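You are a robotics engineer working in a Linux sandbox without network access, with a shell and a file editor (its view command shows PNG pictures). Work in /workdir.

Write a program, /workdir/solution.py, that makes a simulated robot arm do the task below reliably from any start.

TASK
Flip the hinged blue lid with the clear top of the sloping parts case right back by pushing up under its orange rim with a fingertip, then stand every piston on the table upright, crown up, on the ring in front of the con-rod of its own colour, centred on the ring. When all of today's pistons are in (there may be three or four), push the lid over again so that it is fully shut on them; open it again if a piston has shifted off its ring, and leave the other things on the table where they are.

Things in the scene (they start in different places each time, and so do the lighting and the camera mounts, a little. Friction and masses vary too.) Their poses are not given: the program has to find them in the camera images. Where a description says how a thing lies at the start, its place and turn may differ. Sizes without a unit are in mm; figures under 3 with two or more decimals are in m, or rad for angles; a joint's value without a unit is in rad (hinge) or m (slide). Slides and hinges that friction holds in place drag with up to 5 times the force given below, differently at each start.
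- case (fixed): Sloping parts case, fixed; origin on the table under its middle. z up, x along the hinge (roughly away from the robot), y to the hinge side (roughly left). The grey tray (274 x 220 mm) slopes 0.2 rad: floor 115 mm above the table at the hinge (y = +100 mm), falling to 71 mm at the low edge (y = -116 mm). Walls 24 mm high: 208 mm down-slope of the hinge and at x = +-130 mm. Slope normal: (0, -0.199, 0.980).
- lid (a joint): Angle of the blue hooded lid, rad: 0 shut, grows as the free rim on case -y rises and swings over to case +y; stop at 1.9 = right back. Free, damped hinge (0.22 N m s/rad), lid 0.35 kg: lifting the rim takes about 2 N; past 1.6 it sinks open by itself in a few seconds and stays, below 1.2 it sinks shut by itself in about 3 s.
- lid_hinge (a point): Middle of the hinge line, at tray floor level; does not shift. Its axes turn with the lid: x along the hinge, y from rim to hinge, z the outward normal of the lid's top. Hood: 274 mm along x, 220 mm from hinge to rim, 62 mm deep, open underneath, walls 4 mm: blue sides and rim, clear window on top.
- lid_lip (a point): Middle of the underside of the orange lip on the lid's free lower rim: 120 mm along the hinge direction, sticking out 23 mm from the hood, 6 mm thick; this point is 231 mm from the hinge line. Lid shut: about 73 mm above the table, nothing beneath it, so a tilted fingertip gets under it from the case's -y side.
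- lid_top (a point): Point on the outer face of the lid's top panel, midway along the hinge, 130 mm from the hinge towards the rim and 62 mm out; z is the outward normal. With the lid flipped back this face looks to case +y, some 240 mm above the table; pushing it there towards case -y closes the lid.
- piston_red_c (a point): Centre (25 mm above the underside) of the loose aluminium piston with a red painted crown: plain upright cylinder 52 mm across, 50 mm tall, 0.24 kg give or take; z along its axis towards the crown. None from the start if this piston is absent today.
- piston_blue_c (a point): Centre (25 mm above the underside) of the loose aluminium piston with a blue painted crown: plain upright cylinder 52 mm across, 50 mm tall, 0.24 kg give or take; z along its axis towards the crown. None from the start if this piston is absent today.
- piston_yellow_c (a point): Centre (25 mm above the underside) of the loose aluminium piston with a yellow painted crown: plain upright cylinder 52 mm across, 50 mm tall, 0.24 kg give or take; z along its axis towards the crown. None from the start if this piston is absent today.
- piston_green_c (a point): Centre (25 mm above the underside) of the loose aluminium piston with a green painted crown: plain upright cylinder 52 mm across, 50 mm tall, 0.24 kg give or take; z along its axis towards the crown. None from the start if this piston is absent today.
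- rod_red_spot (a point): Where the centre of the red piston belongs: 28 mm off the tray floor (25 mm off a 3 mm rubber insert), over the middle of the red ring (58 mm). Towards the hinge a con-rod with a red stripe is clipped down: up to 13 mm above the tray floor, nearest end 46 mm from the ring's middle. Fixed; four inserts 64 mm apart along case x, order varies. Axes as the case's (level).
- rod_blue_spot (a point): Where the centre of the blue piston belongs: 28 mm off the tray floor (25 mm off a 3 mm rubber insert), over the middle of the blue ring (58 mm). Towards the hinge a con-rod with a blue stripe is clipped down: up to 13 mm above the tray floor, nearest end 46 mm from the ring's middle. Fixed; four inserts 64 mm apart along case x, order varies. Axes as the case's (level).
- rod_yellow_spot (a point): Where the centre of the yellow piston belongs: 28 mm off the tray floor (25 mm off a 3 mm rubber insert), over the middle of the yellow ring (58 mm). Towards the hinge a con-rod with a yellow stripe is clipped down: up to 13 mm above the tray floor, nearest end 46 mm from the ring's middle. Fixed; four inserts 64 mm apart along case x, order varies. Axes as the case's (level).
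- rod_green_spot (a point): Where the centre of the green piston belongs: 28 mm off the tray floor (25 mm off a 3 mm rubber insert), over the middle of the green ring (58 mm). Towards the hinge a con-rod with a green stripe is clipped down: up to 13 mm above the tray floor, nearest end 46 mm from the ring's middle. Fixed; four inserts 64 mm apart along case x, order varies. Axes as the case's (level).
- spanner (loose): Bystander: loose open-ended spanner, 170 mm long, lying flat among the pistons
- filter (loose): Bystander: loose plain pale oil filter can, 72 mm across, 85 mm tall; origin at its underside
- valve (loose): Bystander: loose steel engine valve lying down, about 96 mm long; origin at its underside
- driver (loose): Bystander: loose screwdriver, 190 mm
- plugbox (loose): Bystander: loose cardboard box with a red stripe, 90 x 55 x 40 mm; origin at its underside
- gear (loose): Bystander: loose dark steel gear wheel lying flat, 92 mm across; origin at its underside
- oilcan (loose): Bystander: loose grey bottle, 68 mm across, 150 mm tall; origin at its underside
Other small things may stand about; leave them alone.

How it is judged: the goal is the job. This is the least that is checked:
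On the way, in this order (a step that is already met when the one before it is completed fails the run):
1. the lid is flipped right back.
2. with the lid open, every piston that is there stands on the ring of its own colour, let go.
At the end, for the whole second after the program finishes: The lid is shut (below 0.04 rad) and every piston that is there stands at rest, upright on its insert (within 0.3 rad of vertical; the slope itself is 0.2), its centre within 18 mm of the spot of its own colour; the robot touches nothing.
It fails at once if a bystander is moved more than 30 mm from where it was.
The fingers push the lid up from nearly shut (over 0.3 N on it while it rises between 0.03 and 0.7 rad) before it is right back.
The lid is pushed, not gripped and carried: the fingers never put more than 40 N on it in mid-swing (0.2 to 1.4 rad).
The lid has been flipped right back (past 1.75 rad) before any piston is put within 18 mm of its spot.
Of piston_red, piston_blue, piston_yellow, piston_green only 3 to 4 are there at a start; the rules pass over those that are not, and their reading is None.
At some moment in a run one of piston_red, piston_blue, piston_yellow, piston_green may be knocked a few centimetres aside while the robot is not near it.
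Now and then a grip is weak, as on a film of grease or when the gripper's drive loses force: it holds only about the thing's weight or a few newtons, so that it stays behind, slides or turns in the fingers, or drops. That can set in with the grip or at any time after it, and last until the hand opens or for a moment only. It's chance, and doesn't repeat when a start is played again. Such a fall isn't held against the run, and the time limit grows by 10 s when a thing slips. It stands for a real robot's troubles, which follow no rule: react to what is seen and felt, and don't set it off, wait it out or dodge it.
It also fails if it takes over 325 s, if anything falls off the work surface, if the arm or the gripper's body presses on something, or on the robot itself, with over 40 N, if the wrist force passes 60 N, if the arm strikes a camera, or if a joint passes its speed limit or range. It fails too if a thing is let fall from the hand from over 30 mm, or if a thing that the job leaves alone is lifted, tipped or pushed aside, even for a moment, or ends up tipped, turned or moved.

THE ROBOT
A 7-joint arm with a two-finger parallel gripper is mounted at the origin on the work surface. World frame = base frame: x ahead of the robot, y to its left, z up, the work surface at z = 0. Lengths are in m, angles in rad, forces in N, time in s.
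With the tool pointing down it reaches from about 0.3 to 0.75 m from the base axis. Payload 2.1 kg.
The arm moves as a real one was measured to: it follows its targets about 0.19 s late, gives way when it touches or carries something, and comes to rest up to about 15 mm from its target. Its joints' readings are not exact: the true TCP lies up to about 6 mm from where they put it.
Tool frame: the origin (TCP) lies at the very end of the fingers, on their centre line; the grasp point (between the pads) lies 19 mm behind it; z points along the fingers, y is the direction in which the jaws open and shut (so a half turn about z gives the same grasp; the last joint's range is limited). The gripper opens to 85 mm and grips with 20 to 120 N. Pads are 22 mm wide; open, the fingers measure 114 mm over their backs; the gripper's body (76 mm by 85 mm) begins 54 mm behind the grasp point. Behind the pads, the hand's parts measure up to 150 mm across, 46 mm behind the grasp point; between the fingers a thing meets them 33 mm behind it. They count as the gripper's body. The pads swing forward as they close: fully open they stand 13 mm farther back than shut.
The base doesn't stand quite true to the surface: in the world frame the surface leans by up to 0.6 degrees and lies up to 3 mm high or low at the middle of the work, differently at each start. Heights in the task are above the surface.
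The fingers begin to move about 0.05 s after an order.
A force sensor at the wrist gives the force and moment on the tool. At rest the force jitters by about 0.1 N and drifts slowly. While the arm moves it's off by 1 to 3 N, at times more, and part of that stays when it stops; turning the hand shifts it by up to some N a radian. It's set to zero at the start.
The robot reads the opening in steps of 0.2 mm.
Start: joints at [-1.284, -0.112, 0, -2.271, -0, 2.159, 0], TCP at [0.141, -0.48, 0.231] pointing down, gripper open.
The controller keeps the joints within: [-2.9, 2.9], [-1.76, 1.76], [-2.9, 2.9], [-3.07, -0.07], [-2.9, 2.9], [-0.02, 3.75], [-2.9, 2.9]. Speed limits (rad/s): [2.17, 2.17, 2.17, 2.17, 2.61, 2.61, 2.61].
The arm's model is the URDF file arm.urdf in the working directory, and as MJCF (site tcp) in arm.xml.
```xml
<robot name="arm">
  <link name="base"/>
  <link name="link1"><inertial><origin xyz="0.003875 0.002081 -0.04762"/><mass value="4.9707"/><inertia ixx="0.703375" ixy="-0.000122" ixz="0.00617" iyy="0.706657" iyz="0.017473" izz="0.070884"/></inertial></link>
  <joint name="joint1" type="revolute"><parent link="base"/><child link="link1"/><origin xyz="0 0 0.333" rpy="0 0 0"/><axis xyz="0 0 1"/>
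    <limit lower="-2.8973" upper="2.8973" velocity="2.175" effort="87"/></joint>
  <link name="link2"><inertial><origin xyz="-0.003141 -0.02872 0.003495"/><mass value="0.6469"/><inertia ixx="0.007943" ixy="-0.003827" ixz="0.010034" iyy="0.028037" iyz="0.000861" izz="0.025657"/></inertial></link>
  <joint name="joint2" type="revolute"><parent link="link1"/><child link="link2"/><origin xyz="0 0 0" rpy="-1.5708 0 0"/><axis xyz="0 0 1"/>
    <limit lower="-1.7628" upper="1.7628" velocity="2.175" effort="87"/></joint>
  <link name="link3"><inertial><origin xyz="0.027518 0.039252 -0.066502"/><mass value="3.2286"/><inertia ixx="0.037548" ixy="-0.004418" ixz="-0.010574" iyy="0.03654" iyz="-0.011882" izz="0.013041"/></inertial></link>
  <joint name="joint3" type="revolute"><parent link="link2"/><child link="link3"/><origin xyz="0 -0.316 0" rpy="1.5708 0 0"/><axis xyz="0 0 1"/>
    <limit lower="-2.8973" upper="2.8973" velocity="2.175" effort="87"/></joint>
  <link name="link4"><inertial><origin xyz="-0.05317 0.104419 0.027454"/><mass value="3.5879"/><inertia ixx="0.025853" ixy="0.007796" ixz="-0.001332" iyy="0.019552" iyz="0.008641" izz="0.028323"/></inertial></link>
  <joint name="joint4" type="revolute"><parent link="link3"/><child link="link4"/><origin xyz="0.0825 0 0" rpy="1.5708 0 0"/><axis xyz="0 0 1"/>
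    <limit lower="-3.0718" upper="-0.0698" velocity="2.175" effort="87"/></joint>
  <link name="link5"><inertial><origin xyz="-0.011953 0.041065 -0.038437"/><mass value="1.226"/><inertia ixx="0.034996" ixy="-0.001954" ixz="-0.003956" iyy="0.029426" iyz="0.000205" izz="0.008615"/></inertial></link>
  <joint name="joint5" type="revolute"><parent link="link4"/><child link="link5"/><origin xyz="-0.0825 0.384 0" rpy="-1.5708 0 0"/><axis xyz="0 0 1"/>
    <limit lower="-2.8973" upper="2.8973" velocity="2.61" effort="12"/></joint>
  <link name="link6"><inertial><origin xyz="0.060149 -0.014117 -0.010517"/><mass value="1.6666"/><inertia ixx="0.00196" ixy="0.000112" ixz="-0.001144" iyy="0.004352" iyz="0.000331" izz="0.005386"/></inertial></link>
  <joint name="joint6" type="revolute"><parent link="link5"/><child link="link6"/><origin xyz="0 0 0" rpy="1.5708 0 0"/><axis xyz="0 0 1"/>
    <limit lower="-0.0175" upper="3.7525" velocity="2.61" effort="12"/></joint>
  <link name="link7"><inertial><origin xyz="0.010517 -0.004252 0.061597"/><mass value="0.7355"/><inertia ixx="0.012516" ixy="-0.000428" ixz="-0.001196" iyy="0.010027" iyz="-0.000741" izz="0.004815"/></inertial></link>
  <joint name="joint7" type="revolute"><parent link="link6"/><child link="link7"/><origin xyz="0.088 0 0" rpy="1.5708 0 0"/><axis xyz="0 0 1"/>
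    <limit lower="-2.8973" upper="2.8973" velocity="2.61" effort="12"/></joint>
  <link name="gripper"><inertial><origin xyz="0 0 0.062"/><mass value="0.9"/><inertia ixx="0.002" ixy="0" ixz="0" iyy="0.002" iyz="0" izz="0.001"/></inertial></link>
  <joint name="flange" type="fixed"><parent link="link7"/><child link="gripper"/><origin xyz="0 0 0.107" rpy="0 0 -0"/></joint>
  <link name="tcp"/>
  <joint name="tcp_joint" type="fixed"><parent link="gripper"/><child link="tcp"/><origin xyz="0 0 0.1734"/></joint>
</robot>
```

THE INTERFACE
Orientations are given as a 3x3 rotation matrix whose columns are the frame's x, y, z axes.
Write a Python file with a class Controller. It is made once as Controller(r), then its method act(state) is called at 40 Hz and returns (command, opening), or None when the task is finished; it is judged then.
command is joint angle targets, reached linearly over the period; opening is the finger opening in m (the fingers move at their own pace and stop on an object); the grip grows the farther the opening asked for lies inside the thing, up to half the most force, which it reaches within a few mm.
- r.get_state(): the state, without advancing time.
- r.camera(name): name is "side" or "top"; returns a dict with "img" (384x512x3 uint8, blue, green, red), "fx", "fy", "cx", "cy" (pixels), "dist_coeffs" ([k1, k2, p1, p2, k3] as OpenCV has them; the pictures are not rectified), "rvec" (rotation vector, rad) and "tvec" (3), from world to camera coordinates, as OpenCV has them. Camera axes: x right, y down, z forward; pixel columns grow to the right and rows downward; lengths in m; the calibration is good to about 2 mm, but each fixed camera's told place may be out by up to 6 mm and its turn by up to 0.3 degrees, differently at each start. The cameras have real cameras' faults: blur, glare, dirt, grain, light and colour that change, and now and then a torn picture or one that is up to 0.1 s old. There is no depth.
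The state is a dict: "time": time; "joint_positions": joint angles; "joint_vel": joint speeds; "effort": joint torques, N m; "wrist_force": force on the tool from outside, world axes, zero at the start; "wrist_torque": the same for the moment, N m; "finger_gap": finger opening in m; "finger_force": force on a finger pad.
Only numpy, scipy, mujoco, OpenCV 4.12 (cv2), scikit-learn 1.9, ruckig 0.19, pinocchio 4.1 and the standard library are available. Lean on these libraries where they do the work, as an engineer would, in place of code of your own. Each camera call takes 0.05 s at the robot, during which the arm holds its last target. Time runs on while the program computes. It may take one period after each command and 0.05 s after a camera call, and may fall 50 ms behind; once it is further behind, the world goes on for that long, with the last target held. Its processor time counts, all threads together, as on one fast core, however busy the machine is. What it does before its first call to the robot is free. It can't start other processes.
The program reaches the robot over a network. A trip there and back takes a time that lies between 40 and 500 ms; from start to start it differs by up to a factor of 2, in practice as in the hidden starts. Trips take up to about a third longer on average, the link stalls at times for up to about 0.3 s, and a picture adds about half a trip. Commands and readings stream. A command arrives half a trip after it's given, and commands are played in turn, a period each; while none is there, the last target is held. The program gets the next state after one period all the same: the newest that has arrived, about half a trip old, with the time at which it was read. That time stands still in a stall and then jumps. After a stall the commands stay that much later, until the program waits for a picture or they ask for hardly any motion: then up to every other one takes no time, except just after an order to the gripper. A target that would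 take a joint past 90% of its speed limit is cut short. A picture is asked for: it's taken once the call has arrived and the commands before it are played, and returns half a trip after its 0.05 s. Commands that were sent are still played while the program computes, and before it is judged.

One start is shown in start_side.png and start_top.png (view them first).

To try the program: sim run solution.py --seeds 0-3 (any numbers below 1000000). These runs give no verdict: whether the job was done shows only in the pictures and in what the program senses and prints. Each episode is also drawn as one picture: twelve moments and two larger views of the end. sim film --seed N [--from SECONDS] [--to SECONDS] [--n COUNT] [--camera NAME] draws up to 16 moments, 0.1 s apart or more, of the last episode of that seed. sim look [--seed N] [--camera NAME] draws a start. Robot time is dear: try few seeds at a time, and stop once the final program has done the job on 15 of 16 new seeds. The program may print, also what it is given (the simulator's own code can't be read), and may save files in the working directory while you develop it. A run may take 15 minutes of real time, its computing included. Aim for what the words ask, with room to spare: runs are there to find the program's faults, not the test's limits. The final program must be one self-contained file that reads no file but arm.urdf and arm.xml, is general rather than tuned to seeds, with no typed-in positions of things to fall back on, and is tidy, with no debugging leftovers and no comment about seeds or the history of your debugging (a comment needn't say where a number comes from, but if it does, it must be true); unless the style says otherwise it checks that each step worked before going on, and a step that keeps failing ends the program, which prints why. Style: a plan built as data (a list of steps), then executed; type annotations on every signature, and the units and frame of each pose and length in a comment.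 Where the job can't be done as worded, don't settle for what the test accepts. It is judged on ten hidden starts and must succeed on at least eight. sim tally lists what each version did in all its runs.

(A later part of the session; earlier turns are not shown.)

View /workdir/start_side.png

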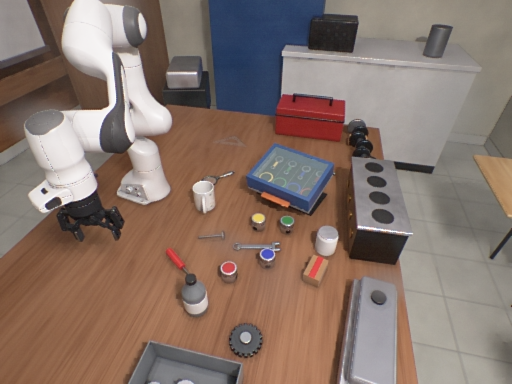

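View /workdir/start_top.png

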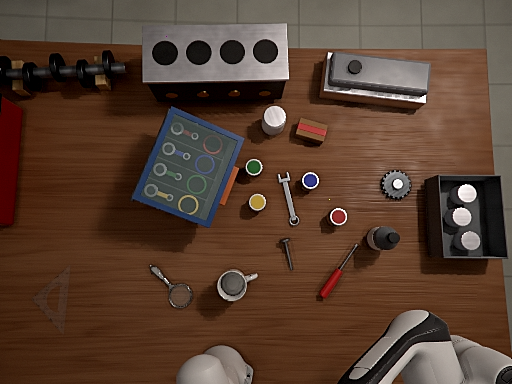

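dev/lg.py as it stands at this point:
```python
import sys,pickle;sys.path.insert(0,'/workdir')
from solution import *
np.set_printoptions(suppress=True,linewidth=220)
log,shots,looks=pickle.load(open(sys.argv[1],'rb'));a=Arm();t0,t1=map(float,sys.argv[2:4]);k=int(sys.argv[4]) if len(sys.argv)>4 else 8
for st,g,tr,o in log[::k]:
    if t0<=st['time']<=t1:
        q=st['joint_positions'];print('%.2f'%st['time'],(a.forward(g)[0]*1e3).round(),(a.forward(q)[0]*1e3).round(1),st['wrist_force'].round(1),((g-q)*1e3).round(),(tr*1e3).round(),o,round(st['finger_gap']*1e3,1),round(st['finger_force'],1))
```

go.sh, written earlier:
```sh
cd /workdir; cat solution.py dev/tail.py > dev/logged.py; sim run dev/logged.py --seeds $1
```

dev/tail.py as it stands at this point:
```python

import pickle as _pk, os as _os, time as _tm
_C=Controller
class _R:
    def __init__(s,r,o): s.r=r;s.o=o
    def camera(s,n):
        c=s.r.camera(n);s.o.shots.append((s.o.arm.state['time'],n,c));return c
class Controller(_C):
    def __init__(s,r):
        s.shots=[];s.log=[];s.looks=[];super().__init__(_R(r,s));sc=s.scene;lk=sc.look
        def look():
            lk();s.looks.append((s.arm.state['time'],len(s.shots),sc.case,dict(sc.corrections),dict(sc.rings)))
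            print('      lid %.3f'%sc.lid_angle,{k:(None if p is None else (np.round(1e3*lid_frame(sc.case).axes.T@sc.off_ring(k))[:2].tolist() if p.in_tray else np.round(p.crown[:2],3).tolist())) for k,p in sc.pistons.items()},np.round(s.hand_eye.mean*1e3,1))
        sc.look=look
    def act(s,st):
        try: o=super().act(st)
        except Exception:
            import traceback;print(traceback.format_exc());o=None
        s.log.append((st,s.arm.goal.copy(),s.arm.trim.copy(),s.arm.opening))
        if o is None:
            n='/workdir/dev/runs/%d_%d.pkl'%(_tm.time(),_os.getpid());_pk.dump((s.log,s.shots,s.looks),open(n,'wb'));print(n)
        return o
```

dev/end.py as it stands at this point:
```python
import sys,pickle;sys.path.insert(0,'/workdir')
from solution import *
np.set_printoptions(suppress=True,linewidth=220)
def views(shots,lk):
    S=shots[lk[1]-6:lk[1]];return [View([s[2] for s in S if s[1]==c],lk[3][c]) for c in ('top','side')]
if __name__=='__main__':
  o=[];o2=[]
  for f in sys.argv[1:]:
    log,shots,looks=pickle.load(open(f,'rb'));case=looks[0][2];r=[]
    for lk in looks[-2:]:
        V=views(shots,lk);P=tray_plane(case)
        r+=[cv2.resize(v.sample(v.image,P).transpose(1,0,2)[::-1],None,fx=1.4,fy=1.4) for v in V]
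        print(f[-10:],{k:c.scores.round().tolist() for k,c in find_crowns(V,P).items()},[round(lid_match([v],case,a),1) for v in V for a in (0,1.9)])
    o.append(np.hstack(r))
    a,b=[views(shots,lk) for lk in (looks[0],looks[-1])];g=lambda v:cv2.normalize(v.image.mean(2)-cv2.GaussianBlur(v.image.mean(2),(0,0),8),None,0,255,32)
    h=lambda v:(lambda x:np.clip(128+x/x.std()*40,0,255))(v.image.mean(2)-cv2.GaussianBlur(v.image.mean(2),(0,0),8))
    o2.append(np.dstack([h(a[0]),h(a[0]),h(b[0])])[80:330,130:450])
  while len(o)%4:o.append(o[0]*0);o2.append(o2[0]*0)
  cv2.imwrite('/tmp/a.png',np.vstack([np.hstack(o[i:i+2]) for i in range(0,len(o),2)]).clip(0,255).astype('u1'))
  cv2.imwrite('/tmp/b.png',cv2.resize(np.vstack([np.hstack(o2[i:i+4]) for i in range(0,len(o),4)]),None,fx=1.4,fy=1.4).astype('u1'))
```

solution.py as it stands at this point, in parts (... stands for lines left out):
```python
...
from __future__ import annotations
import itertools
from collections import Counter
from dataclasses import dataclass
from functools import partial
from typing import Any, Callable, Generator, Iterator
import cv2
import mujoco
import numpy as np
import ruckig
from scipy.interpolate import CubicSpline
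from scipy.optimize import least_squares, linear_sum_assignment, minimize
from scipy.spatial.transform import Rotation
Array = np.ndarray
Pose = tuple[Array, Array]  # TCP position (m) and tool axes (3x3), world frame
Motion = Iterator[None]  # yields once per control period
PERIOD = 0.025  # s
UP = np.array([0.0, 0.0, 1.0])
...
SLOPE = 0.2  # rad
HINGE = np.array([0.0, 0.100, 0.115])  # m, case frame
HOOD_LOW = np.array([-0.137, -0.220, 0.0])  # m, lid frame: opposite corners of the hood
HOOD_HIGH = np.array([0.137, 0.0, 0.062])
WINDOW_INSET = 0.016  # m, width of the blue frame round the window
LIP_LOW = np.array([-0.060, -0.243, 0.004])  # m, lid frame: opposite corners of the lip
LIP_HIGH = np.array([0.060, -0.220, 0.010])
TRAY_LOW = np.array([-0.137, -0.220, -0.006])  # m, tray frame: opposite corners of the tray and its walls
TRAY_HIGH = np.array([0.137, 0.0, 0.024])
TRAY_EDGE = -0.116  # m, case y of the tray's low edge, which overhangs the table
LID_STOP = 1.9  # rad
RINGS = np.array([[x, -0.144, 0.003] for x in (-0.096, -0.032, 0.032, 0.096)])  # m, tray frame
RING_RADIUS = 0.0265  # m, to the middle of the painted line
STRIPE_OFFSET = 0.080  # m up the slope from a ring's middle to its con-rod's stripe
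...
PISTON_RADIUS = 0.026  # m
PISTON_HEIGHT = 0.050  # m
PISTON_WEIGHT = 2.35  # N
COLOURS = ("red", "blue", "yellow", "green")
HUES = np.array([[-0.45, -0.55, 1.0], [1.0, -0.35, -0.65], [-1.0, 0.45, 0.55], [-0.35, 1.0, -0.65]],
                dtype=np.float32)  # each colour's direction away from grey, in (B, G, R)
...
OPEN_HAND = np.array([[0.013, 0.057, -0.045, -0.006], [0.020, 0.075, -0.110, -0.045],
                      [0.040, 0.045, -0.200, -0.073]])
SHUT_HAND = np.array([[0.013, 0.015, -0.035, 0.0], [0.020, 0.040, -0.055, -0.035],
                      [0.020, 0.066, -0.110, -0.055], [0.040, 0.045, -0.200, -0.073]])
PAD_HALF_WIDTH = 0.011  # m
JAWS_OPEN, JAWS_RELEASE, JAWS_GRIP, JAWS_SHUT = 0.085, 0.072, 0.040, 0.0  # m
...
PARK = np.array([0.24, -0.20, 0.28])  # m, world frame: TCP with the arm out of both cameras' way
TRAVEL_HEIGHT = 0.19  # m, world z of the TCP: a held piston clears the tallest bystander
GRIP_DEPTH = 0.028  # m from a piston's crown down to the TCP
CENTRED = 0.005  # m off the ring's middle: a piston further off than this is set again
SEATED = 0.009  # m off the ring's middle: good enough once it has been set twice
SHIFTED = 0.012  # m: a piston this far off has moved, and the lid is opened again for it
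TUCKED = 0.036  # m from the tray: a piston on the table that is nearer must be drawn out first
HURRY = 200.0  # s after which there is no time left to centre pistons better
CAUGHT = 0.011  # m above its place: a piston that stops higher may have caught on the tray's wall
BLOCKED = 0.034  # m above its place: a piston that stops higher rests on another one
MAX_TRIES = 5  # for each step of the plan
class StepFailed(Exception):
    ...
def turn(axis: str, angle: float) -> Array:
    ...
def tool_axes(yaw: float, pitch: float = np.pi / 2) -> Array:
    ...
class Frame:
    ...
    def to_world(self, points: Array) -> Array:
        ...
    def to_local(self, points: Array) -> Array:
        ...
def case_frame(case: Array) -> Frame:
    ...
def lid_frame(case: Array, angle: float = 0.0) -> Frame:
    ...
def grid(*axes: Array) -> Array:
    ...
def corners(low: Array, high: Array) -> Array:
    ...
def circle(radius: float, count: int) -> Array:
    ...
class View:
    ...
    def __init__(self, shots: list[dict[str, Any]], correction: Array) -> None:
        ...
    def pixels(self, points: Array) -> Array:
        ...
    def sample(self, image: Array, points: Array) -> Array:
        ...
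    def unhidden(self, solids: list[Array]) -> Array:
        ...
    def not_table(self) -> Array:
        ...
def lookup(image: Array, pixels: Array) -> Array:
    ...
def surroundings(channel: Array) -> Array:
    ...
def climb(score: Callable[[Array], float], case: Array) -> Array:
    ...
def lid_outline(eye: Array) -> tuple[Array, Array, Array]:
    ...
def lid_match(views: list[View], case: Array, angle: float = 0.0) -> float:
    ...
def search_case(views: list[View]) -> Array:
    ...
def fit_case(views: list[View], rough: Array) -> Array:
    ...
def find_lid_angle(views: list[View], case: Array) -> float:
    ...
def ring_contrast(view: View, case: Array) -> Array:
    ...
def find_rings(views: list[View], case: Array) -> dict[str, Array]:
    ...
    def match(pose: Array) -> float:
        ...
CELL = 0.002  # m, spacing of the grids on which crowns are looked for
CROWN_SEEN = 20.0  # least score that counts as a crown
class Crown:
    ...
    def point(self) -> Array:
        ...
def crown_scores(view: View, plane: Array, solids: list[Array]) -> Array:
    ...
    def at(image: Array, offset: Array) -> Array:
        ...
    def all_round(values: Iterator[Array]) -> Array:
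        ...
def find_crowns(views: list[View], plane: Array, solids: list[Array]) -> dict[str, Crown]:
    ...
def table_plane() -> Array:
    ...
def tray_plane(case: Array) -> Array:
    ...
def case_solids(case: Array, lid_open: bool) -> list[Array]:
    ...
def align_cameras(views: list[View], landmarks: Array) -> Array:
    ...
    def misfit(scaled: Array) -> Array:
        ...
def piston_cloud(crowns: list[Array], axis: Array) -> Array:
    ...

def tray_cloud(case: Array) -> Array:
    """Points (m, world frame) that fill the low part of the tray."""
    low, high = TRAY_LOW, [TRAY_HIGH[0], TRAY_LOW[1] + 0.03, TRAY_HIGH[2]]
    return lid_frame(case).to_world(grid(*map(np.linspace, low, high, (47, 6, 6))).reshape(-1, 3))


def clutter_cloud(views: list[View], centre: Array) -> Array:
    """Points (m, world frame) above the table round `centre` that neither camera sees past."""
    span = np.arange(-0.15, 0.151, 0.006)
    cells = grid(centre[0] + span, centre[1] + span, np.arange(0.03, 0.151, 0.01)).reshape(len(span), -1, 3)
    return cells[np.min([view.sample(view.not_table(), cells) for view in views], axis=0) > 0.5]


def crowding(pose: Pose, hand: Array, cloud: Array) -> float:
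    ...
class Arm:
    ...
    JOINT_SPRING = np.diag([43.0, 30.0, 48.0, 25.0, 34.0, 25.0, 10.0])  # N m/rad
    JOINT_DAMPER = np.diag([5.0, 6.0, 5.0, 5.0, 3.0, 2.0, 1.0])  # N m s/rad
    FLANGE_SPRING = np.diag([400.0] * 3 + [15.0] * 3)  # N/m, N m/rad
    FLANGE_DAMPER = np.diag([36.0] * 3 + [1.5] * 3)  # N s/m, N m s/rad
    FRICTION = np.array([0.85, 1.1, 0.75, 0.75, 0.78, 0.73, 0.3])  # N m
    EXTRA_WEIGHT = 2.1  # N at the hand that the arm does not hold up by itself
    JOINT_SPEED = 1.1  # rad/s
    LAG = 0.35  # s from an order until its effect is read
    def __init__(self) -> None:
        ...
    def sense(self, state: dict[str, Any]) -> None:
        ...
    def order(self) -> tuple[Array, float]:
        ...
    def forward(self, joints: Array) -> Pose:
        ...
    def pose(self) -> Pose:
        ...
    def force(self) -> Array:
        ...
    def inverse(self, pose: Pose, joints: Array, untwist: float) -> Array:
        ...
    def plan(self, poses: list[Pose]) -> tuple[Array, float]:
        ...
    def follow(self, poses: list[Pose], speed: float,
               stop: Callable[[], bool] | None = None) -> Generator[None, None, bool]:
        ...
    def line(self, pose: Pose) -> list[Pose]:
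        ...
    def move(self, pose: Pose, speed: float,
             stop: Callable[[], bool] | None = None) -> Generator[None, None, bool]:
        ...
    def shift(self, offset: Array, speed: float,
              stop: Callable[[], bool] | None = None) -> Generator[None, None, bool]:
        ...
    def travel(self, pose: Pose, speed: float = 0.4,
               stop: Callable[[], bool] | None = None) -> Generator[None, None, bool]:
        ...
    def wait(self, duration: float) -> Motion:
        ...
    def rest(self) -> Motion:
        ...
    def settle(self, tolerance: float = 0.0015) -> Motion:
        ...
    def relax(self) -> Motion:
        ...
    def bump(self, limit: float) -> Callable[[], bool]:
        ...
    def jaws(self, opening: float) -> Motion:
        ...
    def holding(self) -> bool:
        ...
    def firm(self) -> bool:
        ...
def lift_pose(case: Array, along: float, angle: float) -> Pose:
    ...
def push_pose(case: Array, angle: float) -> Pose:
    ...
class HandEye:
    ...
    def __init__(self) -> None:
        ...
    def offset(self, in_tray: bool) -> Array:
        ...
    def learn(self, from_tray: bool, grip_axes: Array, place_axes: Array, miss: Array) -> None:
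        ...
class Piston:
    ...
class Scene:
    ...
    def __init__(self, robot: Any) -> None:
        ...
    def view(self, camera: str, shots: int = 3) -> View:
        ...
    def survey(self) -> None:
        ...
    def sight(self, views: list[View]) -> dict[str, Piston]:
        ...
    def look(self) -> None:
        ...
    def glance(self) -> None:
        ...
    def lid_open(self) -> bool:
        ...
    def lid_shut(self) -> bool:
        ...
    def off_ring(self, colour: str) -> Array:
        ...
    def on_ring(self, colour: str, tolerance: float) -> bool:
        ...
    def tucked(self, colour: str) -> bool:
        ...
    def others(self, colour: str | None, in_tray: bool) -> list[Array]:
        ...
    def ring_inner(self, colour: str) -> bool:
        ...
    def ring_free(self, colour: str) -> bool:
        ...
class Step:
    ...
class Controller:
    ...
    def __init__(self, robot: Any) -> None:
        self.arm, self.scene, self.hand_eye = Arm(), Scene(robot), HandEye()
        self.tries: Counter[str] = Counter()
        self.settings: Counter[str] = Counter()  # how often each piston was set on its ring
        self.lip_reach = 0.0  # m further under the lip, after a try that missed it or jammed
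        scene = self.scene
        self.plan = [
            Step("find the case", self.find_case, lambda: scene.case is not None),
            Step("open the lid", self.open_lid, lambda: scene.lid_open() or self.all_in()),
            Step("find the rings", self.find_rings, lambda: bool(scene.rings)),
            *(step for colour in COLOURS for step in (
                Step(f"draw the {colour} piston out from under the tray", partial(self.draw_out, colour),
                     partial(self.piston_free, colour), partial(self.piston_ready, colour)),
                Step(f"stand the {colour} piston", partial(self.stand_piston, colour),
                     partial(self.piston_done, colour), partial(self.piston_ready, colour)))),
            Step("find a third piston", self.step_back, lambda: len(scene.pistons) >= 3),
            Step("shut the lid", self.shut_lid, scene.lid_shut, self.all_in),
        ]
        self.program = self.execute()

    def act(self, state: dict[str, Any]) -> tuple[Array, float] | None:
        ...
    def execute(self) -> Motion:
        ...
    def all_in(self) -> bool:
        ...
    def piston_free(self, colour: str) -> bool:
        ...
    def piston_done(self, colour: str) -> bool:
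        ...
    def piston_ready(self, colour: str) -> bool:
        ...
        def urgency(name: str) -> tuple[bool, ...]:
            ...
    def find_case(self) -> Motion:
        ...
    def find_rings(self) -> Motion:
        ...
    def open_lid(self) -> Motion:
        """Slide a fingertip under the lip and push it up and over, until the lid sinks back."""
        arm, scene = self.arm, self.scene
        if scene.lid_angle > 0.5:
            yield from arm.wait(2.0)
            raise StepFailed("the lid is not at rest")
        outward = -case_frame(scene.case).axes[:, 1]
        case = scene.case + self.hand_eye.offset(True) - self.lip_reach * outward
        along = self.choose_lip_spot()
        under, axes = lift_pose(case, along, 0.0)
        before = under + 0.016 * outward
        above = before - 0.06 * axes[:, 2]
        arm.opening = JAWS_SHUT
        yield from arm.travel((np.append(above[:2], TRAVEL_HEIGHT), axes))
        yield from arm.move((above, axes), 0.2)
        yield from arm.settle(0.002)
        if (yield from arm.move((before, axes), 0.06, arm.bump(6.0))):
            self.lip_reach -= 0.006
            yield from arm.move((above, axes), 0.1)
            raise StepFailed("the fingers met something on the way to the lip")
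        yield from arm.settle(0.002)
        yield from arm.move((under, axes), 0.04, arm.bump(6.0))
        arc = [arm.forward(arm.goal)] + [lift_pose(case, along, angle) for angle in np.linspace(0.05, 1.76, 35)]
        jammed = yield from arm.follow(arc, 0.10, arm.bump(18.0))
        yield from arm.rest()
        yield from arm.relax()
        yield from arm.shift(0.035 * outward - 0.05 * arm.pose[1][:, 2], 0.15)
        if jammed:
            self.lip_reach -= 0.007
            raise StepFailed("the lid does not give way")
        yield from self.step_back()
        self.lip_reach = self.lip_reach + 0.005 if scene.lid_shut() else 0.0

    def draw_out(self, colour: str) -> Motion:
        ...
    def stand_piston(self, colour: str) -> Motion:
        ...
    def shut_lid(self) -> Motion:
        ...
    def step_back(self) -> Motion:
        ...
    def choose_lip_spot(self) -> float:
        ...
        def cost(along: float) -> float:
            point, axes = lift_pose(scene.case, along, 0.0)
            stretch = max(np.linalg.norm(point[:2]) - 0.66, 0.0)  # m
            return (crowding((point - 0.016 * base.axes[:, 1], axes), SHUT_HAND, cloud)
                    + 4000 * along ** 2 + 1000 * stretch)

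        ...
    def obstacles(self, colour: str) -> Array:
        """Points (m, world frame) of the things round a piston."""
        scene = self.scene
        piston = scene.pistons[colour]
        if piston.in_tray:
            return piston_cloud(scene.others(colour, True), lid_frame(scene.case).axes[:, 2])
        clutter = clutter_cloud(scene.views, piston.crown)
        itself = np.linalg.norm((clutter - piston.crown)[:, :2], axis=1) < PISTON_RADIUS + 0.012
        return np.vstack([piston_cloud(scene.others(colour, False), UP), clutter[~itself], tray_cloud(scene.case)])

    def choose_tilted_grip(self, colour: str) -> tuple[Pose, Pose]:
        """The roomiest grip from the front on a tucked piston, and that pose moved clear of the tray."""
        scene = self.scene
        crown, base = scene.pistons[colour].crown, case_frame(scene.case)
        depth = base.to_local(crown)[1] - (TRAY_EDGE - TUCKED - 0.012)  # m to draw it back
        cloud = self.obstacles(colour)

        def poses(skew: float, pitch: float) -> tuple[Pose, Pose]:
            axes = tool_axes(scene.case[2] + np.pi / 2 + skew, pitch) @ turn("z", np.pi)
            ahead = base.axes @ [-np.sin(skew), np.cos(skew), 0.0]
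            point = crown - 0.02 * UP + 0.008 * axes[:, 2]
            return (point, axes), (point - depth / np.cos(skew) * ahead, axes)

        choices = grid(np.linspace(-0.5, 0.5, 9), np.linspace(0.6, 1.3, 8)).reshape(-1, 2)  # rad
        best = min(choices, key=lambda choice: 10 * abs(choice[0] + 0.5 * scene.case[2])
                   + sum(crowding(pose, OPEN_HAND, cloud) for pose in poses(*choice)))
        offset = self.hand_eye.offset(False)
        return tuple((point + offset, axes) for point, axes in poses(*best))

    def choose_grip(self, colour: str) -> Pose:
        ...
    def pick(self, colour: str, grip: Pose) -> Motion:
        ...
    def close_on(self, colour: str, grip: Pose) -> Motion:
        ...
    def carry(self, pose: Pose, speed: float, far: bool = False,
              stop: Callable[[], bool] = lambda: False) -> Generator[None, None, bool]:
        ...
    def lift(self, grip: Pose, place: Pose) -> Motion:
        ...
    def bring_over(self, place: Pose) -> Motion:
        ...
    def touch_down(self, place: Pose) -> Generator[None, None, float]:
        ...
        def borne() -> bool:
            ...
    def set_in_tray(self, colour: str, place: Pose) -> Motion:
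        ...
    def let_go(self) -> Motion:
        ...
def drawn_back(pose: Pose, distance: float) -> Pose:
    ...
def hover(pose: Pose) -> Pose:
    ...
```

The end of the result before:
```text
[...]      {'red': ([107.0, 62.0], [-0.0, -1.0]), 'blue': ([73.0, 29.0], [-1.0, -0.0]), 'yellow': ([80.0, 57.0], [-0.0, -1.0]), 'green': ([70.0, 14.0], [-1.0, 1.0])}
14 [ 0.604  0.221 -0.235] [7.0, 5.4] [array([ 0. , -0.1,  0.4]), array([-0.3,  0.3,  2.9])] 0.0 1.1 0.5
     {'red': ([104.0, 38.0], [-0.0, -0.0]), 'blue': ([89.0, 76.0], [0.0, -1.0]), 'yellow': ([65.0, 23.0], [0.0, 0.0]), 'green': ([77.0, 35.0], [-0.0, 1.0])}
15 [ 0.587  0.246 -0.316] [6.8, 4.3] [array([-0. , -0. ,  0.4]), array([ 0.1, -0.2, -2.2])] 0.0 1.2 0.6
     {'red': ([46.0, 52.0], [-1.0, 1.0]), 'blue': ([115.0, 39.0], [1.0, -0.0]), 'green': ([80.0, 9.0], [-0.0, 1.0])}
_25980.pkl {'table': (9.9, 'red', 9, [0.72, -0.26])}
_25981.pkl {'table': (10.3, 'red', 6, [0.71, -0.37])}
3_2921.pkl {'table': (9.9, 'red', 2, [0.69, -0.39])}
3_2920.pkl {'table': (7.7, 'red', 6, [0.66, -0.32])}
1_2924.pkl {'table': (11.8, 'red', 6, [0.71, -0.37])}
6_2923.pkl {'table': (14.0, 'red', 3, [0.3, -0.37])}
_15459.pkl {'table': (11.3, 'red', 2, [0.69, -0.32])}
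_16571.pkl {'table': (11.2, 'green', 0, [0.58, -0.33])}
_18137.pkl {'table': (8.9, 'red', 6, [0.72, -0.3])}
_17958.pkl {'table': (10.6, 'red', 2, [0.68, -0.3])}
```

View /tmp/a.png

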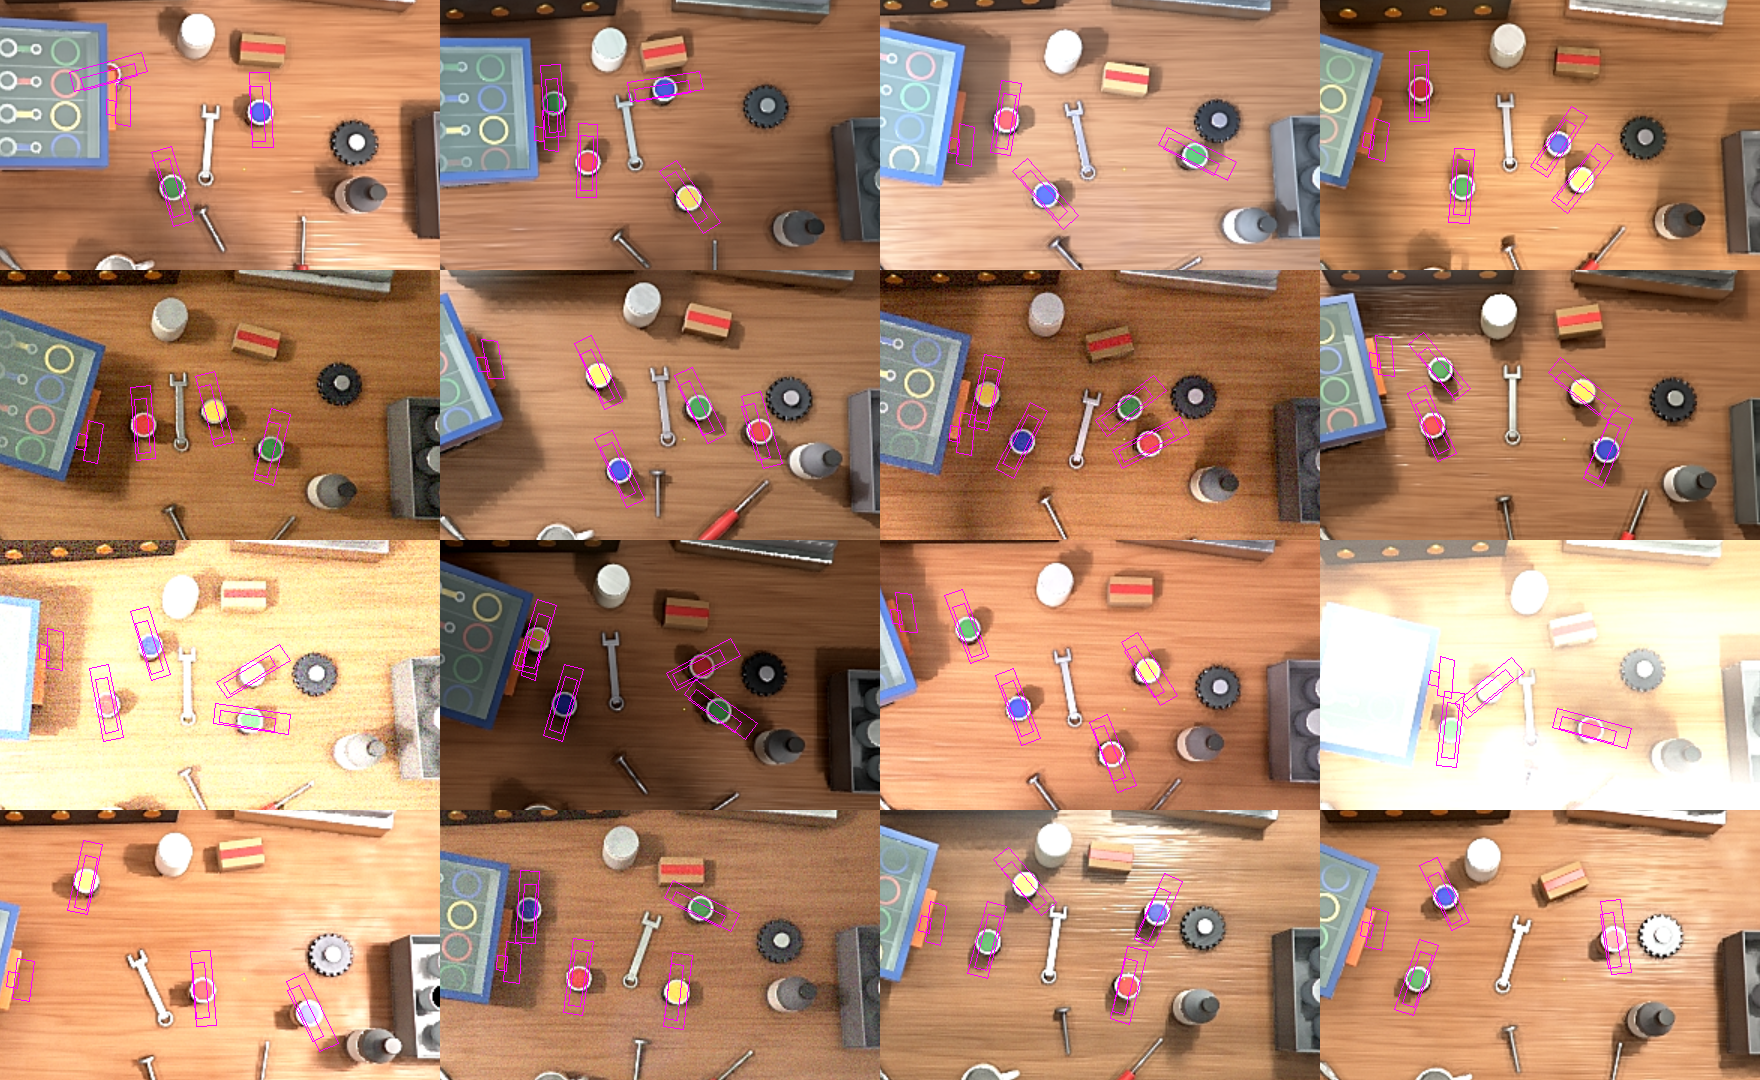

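```bash
cd /workdir; python - <<'E'
s=open('solution.py').read()
def rep(a,b):
    global s
    assert s.count(a)==1,a
    s=s.replace(a,b)
def between(a,b,new):
    global s
    i=s.index(a);j=s.index(b,i);s=s[:i]+new+s[j:]
between('    """Points (m, world frame) that fill the low part',"\n\ndef clutter_cloud",'''    """Points (m, world frame) that fill the tray."""
    return lid_frame(case).to_world(grid(*map(np.linspace, TRAY_LOW, TRAY_HIGH, (35, 28, 4))).reshape(-1, 3))
''')
rep("""        return np.vstack([piston_cloud(scene.others(colour, False), UP), clutter[~itself], tray_cloud(scene.case)])
""","""        x, y, _ = case_frame(scene.case).to_local(clutter).T
        at_tray = (np.abs(x) < TRAY_HIGH[0] + 0.015) & (y > TRAY_EDGE - 0.04)  # its model is more exact
        return np.vstack([piston_cloud(scene.others(colour, False), UP), clutter[~itself & ~at_tray],
                          tray_cloud(scene.case)])
""")
rep("np.linspace(0.6, 1.3, 8)","np.linspace(0.75, 1.15, 5)")
rep("""                    + 4000 * along ** 2 + 1000 * stretch)""","""                    + 4000 * along ** 2 + 1000 * stretch
                    + sum(30.0 for spot in self.lip_blocked if abs(along - spot) < 0.035))""")
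rep("            self.lip_reach -= 0.006\n","            self.lip_reach -= 0.006\n            self.lip_blocked.append(along)\n")
rep("missed it or jammed\n","missed it or jammed\n        self.lip_blocked: list[float] = []  # m, lid x: places where the way to the lip was blocked\n")
open('solution.py','w').write(s)
s=open('dev/tail.py').read()
s=s.replace("c=s.r.camera(n);s.o.shots.append((s.o.arm.state['time'],n,c));return c","c=s.r.camera(n);s.o.shots.append((s.o.arm.state['time'],n,c));return c").replace("_pk.dump((s.log,s.shots,s.looks),open(n,'wb'))","_pk.dump((s.log,s.shots[:90],s.looks),open(n,'wb'))")
open('dev/tail.py','w').write(s)
E
rm dev/runs/*; bash dev/go.sh 101 | cut -c1-170
```

```text
seed 101: ran (136.07 s, 3.76 s of it while the program computed)
  peaks (forces smoothed over 0.04 s; joint_speed as a share of its limit): {'wrist_N': 10.16, 'joint_speed': 0.46}
  printed:
      0.0 s: find the case
          lid 0.005 {'red': [0.647, -0.01], 'blue': [0.574, -0.314], 'green': [0.421, -0.14]} [0. 0. 0. 0.]
      0.1 s: open the lid
          lid 1.890 {'red': [0.648, -0.01], 'blue': [0.574, -0.314], 'green': [0.421, -0.14]} [0. 0. 0. 0.]
     22.9 s: find the rings
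     24.3 s: stand the blue piston
          lid 1.890 {'red': [0.608, -0.028], 'green': [0.421, -0.14], 'blue': [-0.0, 2.0]} [0. 0. 0. 0.]
             set 2.1 mm off the ring's middle
     47.5 s: stand the green piston
          lid 1.890 {'red': [0.608, -0.028], 'blue': [-0.0, 2.0], 'green': [-3.0, 0.0]} [ 1.2 -1.4  1.4 -2. ]
             set 2.6 mm off the ring's middle
     71.8 s: draw the red piston out from under the tray
          lid 1.890 {'red': [0.606, -0.051], 'blue': [-0.0, 2.0], 'green': [-3.0, 0.0]} [ 0.8 -1.   2.  -2.6]
     92.5 s: stand the red piston
          lid 1.890 {'red': [-2.0, -0.0], 'blue': [-0.0, 2.0], 'green': [-3.0, 0.0]} [ 0.8 -1.   2.  -2.6]
             set 2.3 mm off the ring's middle
    116.6 s: shut the lid
          lid 0.005 {'red': [-2.0, -0.0], 'blue': [0.0, 2.0], 'green': [-3.0, 0.0]} [ 1.5 -0.8  2.8 -2.8]
    done: 3 pistons stand on their rings and the lid is shut
    /workdir/dev/runs/1799220125_18962.pkl
seed 101 drawn, picture: /workdir/pics/film_43_101.png
1 run
```

```bash
cd /workdir; sim film --seed 101 --from 74 --to 90 --n 9 --camera side; python dev/lg.py dev/runs/*18962.pkl 74 90 14 | sed -E 's/\] \[[^]]*\] \[[^]]*\] 0/] 0/' | cut -c1-120; sed -i 's/find_crowns(V,P)/find_crowns(V,P,[])/' dev/end.py; python - <<'E'
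import sys,pickle,glob;sys.path.insert(0,'dev')
from end import *
log,shots,looks=pickle.load(open(glob.glob('dev/runs/*18962.pkl')[0],'rb'))
for lk in looks[1:5]: print({k:c.scores.round() for k,c in find_crowns(views(shots,lk),table_plane(),case_solids(lk[2],True)).items()})
E
```

```bash
cd /workdir; cp $(ls -t pics/part_*_101.png | head -1) /tmp/a.png
```

View /tmp/a.png

```text
picture: /workdir/pics/part_4_101.png
74.08 [ 354. -173.  256.] [ 304.2 -186.7  269.7] [-0.5 -0.9 -0.1] 0.085 84.9 0.0
74.42 [ 421. -150.  240.] [ 378.3 -166.7  248.9] [ 0.6  0.8 -0.2] 0.085 84.9 0.0
74.78 [ 483. -126.  224.] [ 442.3 -143.4  233.6] [-1.2  0.2  0.1] 0.085 84.9 0.0
75.12 [ 542. -102.  209.] [ 502.5 -119.3  217.9] [-0.9  0.8  0. ] 0.085 84.9 0.0
75.48 [595. -80. 194.] [561.4 -95.1 201.5] [ 0.8  0.8 -0. ] 0.085 84.9 0.0
75.83 [610. -74. 190.] [602.9 -76.7 188. ] [0.8 0.7 0.7] 0.085 84.9 0.0
76.17 [610. -74. 190.] [609.7 -74.5 187.4] [0.2 0.4 0.6] 0.085 84.9 0.0
76.53 [610. -74. 183.] [610.1 -74.7 187.8] [0.3 0.2 0.5] 0.085 84.9 0.0
76.88 [610. -74. 153.] [609.  -75.1 177.8] [ 0.4 -0.1  1.7] 0.085 84.9 0.0
77.22 [610. -74. 118.] [608.2 -74.8 142.4] [-0.1  0.5  0.9] 0.085 84.9 0.0
77.58 [610. -74.  84.] [608.1 -74.8 106.3] [ 0.1  1.2 -0.1] 0.085 84.9 0.0
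77.93 [610. -74.  72.] [607.4 -74.5  75.3] [-0.8  0.2  1. ] 0.085 84.9 0.0
78.28 [610. -74.  72.] [608.6 -74.9  70.9] [-0.1  0.2  1.1] 0.085 84.9 0.0
78.62 [610. -71.  70.] [609.2 -75.1  71.4] [0.  0.2 0.8] 0.085 84.9 0.0
78.97 [610. -58.  57.] [608.9 -69.7  67.7] [0.  0.7 1.5] 0.085 84.9 0.0
79.33 [609. -43.  43.] [608.1 -52.9  52.7] [-0.6  0.   1. ] 0.085 84.9 0.0
79.67 [609. -28.  29.] [607.6 -38.1  38.6] [0.5 0.3 0.3] 0.085 84.9 0.0
80.03 [609. -23.  25.] [607.1 -24.9  26.3] [ 0.2  0.7 -0. ] 0.085 84.9 0.0
80.38 [609. -23.  25.] [607.3 -22.9  24.2] [-0.3  0.4  0.6] 0.085 84.9 0.0
80.72 [609. -23.  25.] [607.3 -23.   24.2] [-0.2  0.3  0.6] 0.04 64.5 0.0
81.08 [609. -23.  25.] [608.7 -23.1  24.9] [-0.1 -0.3  1.7] 0.04 50.3 64.2
81.43 [609. -23.  27.] [608.8 -23.1  24.9] [-0.4  0.3  0.5] 0.04 50.3 64.1
81.78 [609. -23.  29.] [609.1 -23.2  25.6] [ 0.   0.3 -1.7] 0.04 50.3 63.9
82.12 [609. -23.  29.] [609.6 -23.4  26.6] [-0.3  0.5 -1.7] 0.04 50.3 63.9
82.47 [609. -26.  29.] [609.6 -23.4  26.6] [ 0.2  0.4 -1.8] 0.04 50.3 63.9
82.83 [609. -38.  29.] [609.2 -29.8  27. ] [-0.   0.1 -2.6] 0.04 50.3 63.9
83.11 [609. -44.  29.] [609.  -41.3  28.5] [ 0.1  0.5 -2.2] 0.04 50.3 63.9
83.53 [609. -45.  29.] [609.1 -46.6  28. ] [-0.3  0.4 -1.7] 0.04 50.3 63.9
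83.88 [609. -45.  28.] [609.  -46.5  28. ] [-0.2  0.1 -1.7] 0.04 50.3 63.9
84.22 [609. -45.  23.] [608.7 -46.4  26.8] [ 0.  -0.1 -1.8] 0.04 50.3 63.9
84.58 [609. -45.  22.] [608.7 -46.5  25. ] [-0.5  0.1  0.5] 0.04 50.3 64.0
84.93 [609. -46.  25.] [608.7 -46.5  25. ] [-0.3  0.1  0.3] 0.04 50.3 64.0
85.28 [609. -46.  25.] [608.7 -46.5  25. ] [-0.4  0.1 -0. ] 0.072 50.3 64.0
85.62 [609. -46.  25.] [608.7 -46.5  25. ] [ 0.   0.3 -0. ] 0.072 71.9 0.0
85.97 [609. -47.  26.] [608.7 -46.5  25. ] [-0.2  0.1  0.4] 0.072 72.1 0.0
86.33 [609. -52.  40.] [608.9 -47.7  26.6] [0.1 0.2 0.1] 0.072 72.1 0.0
86.67 [609. -59.  60.] [609.6 -54.3  44.2] [-0.1  0.4  0.3] 0.072 72.1 0.0
87.03 [609. -66.  79.] [610.2 -62.   65. ] [ 0.1 -0.1  0.9] 0.072 72.1 0.0
87.38 [609. -68.  85.] [610.4 -68.1  82. ] [0.2 0.2 1.2] 0.072 72.1 0.0
87.72 [609. -68.  85.] [610.2 -69.1  85. ] [-0.2  0.3  0.6] 0.072 72.1 0.0
88.07 [609. -68.  95.] [610.1 -69.1  85. ] [-0.   0.3  0.6] 0.072 72.1 0.0
88.43 [609. -68. 141.] [610.2 -68.2 102. ] [-0.2  0.4  0.3] 0.072 72.1 0.0
88.78 [609. -68. 184.] [611.1 -68.6 157.3] [-0.4  0.6  1.5] 0.072 72.1 0.0
89.12 [609. -68. 190.] [610.4 -68.8 191.9] [0.1 0.1 0.6] 0.072 72.1 0.0
89.48 [609. -69. 191.] [609.9 -68.7 192.6] [ 0.3 -0.1  0.2] 0.072 72.1 0.0
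89.83 [584. -79. 197.] [607.1 -69.9 191.1] [ 0.7 -0.   0.1] 0.072 72.1 0.0
{'red': array([100.,  21.], dtype=float32), 'blue': array([110.,  62.], dtype=float32), 'green': array([73., 41.], dtype=float32)}
{'red': array([104.,  28.], dtype=float32), 'green': array([75., 42.], dtype=float32)}
{'red': array([106.,  28.], dtype=float32)}
{'red': array([110.,  31.], dtype=float32)}
```

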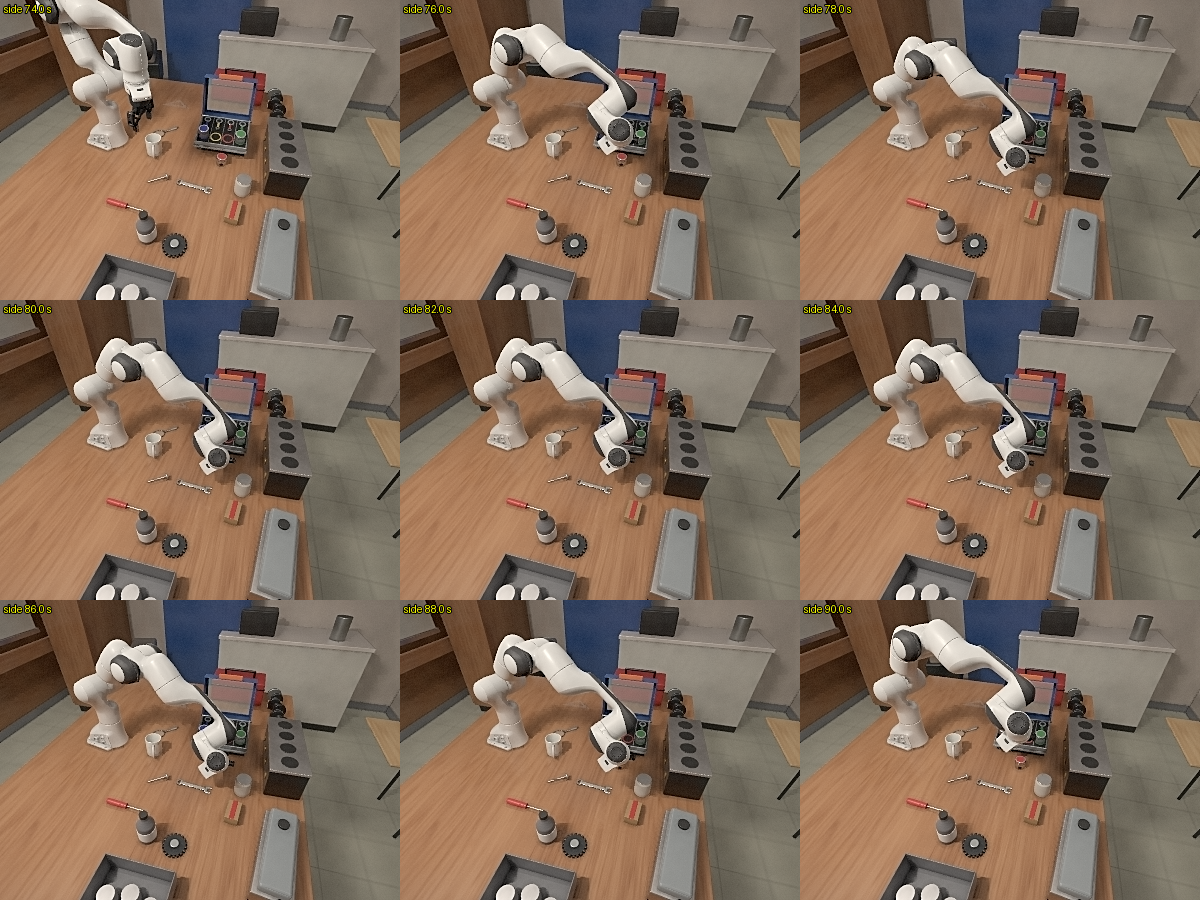

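```bash
cd /workdir; awk 'length>120{print FILENAME": "FNR}' solution.py; sed -n '1,90p' solution.py; sed -n '/^def lift_pose/,/^class HandEye/p' solution.py; grep -n -i -E "seed|debug" solution.py
```

```text
"""Open the parts case, stand each piston on the ring of its colour, and shut the case.

Lengths are in m, angles in rad, forces in N and times in s, unless a comment says otherwise.
Frames:
  world  the robot's base: x ahead, y left, z up.
  case   on the table under the case: x along the hinge, y towards it, z up. A case pose is
         (x, y, yaw) in the world frame.
  lid    on the middle of the hinge: x along it, y from rim to hinge, z out of the lid's top.
  tray   the lid frame with the lid shut, so z = 0 is the tray floor.
  tool   at the TCP: z along the fingers, y the direction in which the jaws move.
"""
from __future__ import annotations

import itertools
from collections import Counter
from dataclasses import dataclass
from functools import partial
from typing import Any, Callable, Generator, Iterator

import cv2
import mujoco
import numpy as np
import ruckig
from scipy.interpolate import CubicSpline
from scipy.optimize import least_squares, linear_sum_assignment, minimize
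from scipy.spatial.transform import Rotation

Array = np.ndarray
Pose = tuple[Array, Array]  # TCP position (m) and tool axes (3x3), world frame
Motion = Iterator[None]  # yields once per control period

PERIOD = 0.025  # s
UP = np.array([0.0, 0.0, 1.0])

# The case. Sizes that the task does not give were measured in the camera pictures.
SLOPE = 0.2  # rad
HINGE = np.array([0.0, 0.100, 0.115])  # m, case frame
HOOD_LOW = np.array([-0.137, -0.220, 0.0])  # m, lid frame: opposite corners of the hood
HOOD_HIGH = np.array([0.137, 0.0, 0.062])
WINDOW_INSET = 0.016  # m, width of the blue frame round the window
LIP_LOW = np.array([-0.060, -0.243, 0.004])  # m, lid frame: opposite corners of the lip
LIP_HIGH = np.array([0.060, -0.220, 0.010])
TRAY_LOW = np.array([-0.137, -0.220, -0.006])  # m, tray frame: opposite corners of the tray and its walls
TRAY_HIGH = np.array([0.137, 0.0, 0.024])
TRAY_EDGE = -0.116  # m, case y of the tray's low edge, which overhangs the table
LID_STOP = 1.9  # rad
RINGS = np.array([[x, -0.144, 0.003] for x in (-0.096, -0.032, 0.032, 0.096)])  # m, tray frame
RING_RADIUS = 0.0265  # m, to the middle of the painted line
STRIPE_OFFSET = 0.080  # m up the slope from a ring's middle to its con-rod's stripe

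# The pistons.
PISTON_RADIUS = 0.026  # m
PISTON_HEIGHT = 0.050  # m
PISTON_WEIGHT = 2.35  # N
COLOURS = ("red", "blue", "yellow", "green")
HUES = np.array([[-0.45, -0.55, 1.0], [1.0, -0.35, -0.65], [-1.0, 0.45, 0.55], [-0.35, 1.0, -0.65]],
                dtype=np.float32)  # each colour's direction away from grey, in (B, G, R)
HUES /= np.linalg.norm(HUES, axis=1, keepdims=True)

# The hand, as boxes in the tool frame: half size along x, half size along y, lowest z, highest z (m).
OPEN_HAND = np.array([[0.013, 0.057, -0.045, -0.006], [0.020, 0.075, -0.110, -0.045],
                      [0.040, 0.045, -0.200, -0.073]])
SHUT_HAND = np.array([[0.013, 0.015, -0.035, 0.0], [0.020, 0.040, -0.055, -0.035],
                      [0.020, 0.066, -0.110, -0.055], [0.040, 0.045, -0.200, -0.073]])
PAD_HALF_WIDTH = 0.011  # m
JAWS_OPEN, JAWS_RELEASE, JAWS_GRIP, JAWS_SHUT = 0.085, 0.072, 0.040, 0.0  # m

# The job.
PARK = np.array([0.24, -0.20, 0.28])  # m, world frame: TCP with the arm out of both cameras' way
TRAVEL_HEIGHT = 0.19  # m, world z of the TCP: a held piston clears the tallest bystander
GRIP_DEPTH = 0.028  # m from a piston's crown down to the TCP
CENTRED = 0.005  # m off the ring's middle: a piston further off than this is set again
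SEATED = 0.009  # m off the ring's middle: good enough once it has been set twice
SHIFTED = 0.012  # m: a piston this far off has moved, and the lid is opened again for it
TUCKED = 0.036  # m from the tray: a piston on the table that is nearer must be drawn out first
HURRY = 200.0  # s after which there is no time left to centre pistons better
CAUGHT = 0.011  # m above its place: a piston that stops higher may have caught on the tray's wall
BLOCKED = 0.034  # m above its place: a piston that stops higher rests on another one
MAX_TRIES = 5  # for each step of the plan


class StepFailed(Exception):
    """A step did not work; the message says why."""


# ---------------------------------------------------------------------------------------- geometry

def turn(axis: str, angle: float) -> Array:
    """Rotation matrix for `angle` (rad) about the named axis."""
    return cv2.Rodrigues(angle * np.eye(3)["xyz".index(axis)])[0]
def lift_pose(case: Array, along: float, angle: float) -> Pose:
    """Pose with a shut fingertip under the lip, `along` (m, lid x), the lid at `angle` (rad)."""
    share = angle / LID_STOP
    heading = np.pi / 2 + 0.45 * case[2]  # rad: following the case's yaw in full would strain the reach
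    axes = tool_axes(heading, 0.78 + 0.35 * share) @ turn("z", np.pi)
    upper_edge = [along, -0.231 + 0.018 * min(2 * share, 1.0), -0.013 * max(1 - 1.2 * share, 0.0)]  # m, lid frame
    return lid_frame(case, angle).to_world(upper_edge) + PAD_HALF_WIDTH * axes[:, 0], axes


def push_pose(case: Array, angle: float) -> Pose:
    """Pose with a shut fingertip on the lid's top near the robot's corner, the lid at `angle` (rad)."""
    spot = np.array([-0.105, -0.188, HOOD_HIGH[2]])  # m, lid frame
    distance = np.linalg.norm(lid_frame(case, LID_STOP).to_world(spot)[:2])
    lean = np.clip(4.5 * (distance - 0.56), 0.0, 1.0)  # rad: fingers point outwards to reach far
    axes = tool_axes(case[2] + np.pi / 2) @ turn("x", -lean)
    return lid_frame(case, angle).to_world(spot) + PAD_HALF_WIDTH * axes[:, 0], axes


class HandEye:
```

```bash
cd /workdir; sed -i 's/# The case. Sizes that the task does not give were measured in the camera pictures./# The case. Sizes that the task does not give are estimates./; s/lift_pose/lip_pose/g' solution.py; sed -i 's/lift_pose/lip_pose/' dev/offline.py; sim run solution.py --seeds 200-215 > dev/final.txt; grep -v -E "drawn|printed|find the|open the lid|s: stand|s: shut" dev/final.txt | cut -c1-150 | sed -E 's/ +set ([0-9.]+) mm.*/ \1/; s/.*wrist_N.: ([0-9.]+).*speed.: ([0-9.]+).*/  F \1 v \2/' | tr '\n' ' ' | sed 's/seed /\nseed /g'; grep -c "open the lid" dev/final.txt
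```

```text

seed 200: ran (181.48 s, 4.42 s of it while the program computed)   F 16.95 v 0.47  6.2  1.7  0.4              failed: the grip went weak, so the piston was put back  1.5  2.7     done: 4 pistons stand on their rings and the lid is shut 
seed 201: ran (134.38 s, 3.38 s of it while the program computed)   F 9.91 v 0.5  5.2  1.0  2.3  1.7     done: 3 pistons stand on their rings and the lid is shut 
seed 202: ran (161.36 s, 3.84 s of it while the program computed)   F 8.3 v 0.46  5.1  0.5  1.6  2.0     done: 3 pistons stand on their rings and the lid is shut 
seed 203: ran (164.94 s, 4.1 s of it while the program computed)   F 8.22 v 0.5  12.6  1.2  0.5  3.4  2.1     done: 4 pistons stand on their rings and the lid is shut 
seed 204: ran (122.39 s, 3.92 s of it while the program computed)   F 7.81 v 0.48              failed: the red piston has moved  2.2  0.8  2.7     done: 3 pistons stand on their rings and the lid is shut 
seed 205: ran (138.08 s, 4.02 s of it while the program computed)   F 8.37 v 0.48  7.6  1.5  1.5  1.3     done: 3 pistons stand on their rings and the lid is shut 
seed 206: ran (155.22 s, 3.72 s of it while the program computed)   F 8.57 v 0.51  6.2  0.9  4.3  1.5  2.2     done: 4 pistons stand on their rings and the lid is shut 
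seed 207: ran (134.29 s, 3.27 s of it while the program computed)   F 8.74 v 0.46  6.3  0.7  0.6  3.9     done: 3 pistons stand on their rings and the lid is shut 
seed 208: ran (141.78 s, 3.02 s of it while the program computed)   F 8.93 v 0.52  1.4  1.5  1.4  3.2              the green piston cannot be made out through the lid     done: 4 pistons stand on their rings and the lid is shut 
seed 209: ran (144.22 s, 3.18 s of it while the program computed)   F 8.38 v 0.51  2.0  2.3  3.9  0.7     done: 4 pistons stand on their rings and the lid is shut 
seed 210: ran (134.67 s, 3.15 s of it while the program computed)   F 9.1 v 0.5  4.8  1.9              failed: the piston slipped out of the fingers  3.1     done: 3 pistons stand on their rings and the lid is shut 
seed 211: ran (179.77 s, 3.45 s of it while the program computed)   F 8.14 v 0.48  3.6  2.8              failed: nothing bears the piston where it is to stand  1.4  1.7     done: 4 pistons stand on their rings and the lid is shut 
seed 212: ran (116.23 s, 2.67 s of it while the program computed)   F 7.39 v 0.47  4.4  0.2  0.5     done: 3 pistons stand on their rings and the lid is shut 
seed 213: ran (148.94 s, 3.51 s of it while the program computed)   F 7.65 v 0.49  8.7  1.9  0.4              failed: the grip went weak, so the piston was put back  2.8     done: 3 pistons stand on their rings and the lid is shut 
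seed 214: ran (111.91 s, 2.7 s of it while the program computed)   F 9.67 v 0.51  4.0  1.4  1.3              the yellow piston cannot be made out through the lid     done: 3 pistons stand on their rings and the lid is shut 
seed 215: ran (157.84 s, 3.73 s of it while the program computed)   F 9.29 v 0.51  8.0  1.8  1.9  3.0     done: 3 pistons stand on their rings and the lid is shut 16 run 16
```

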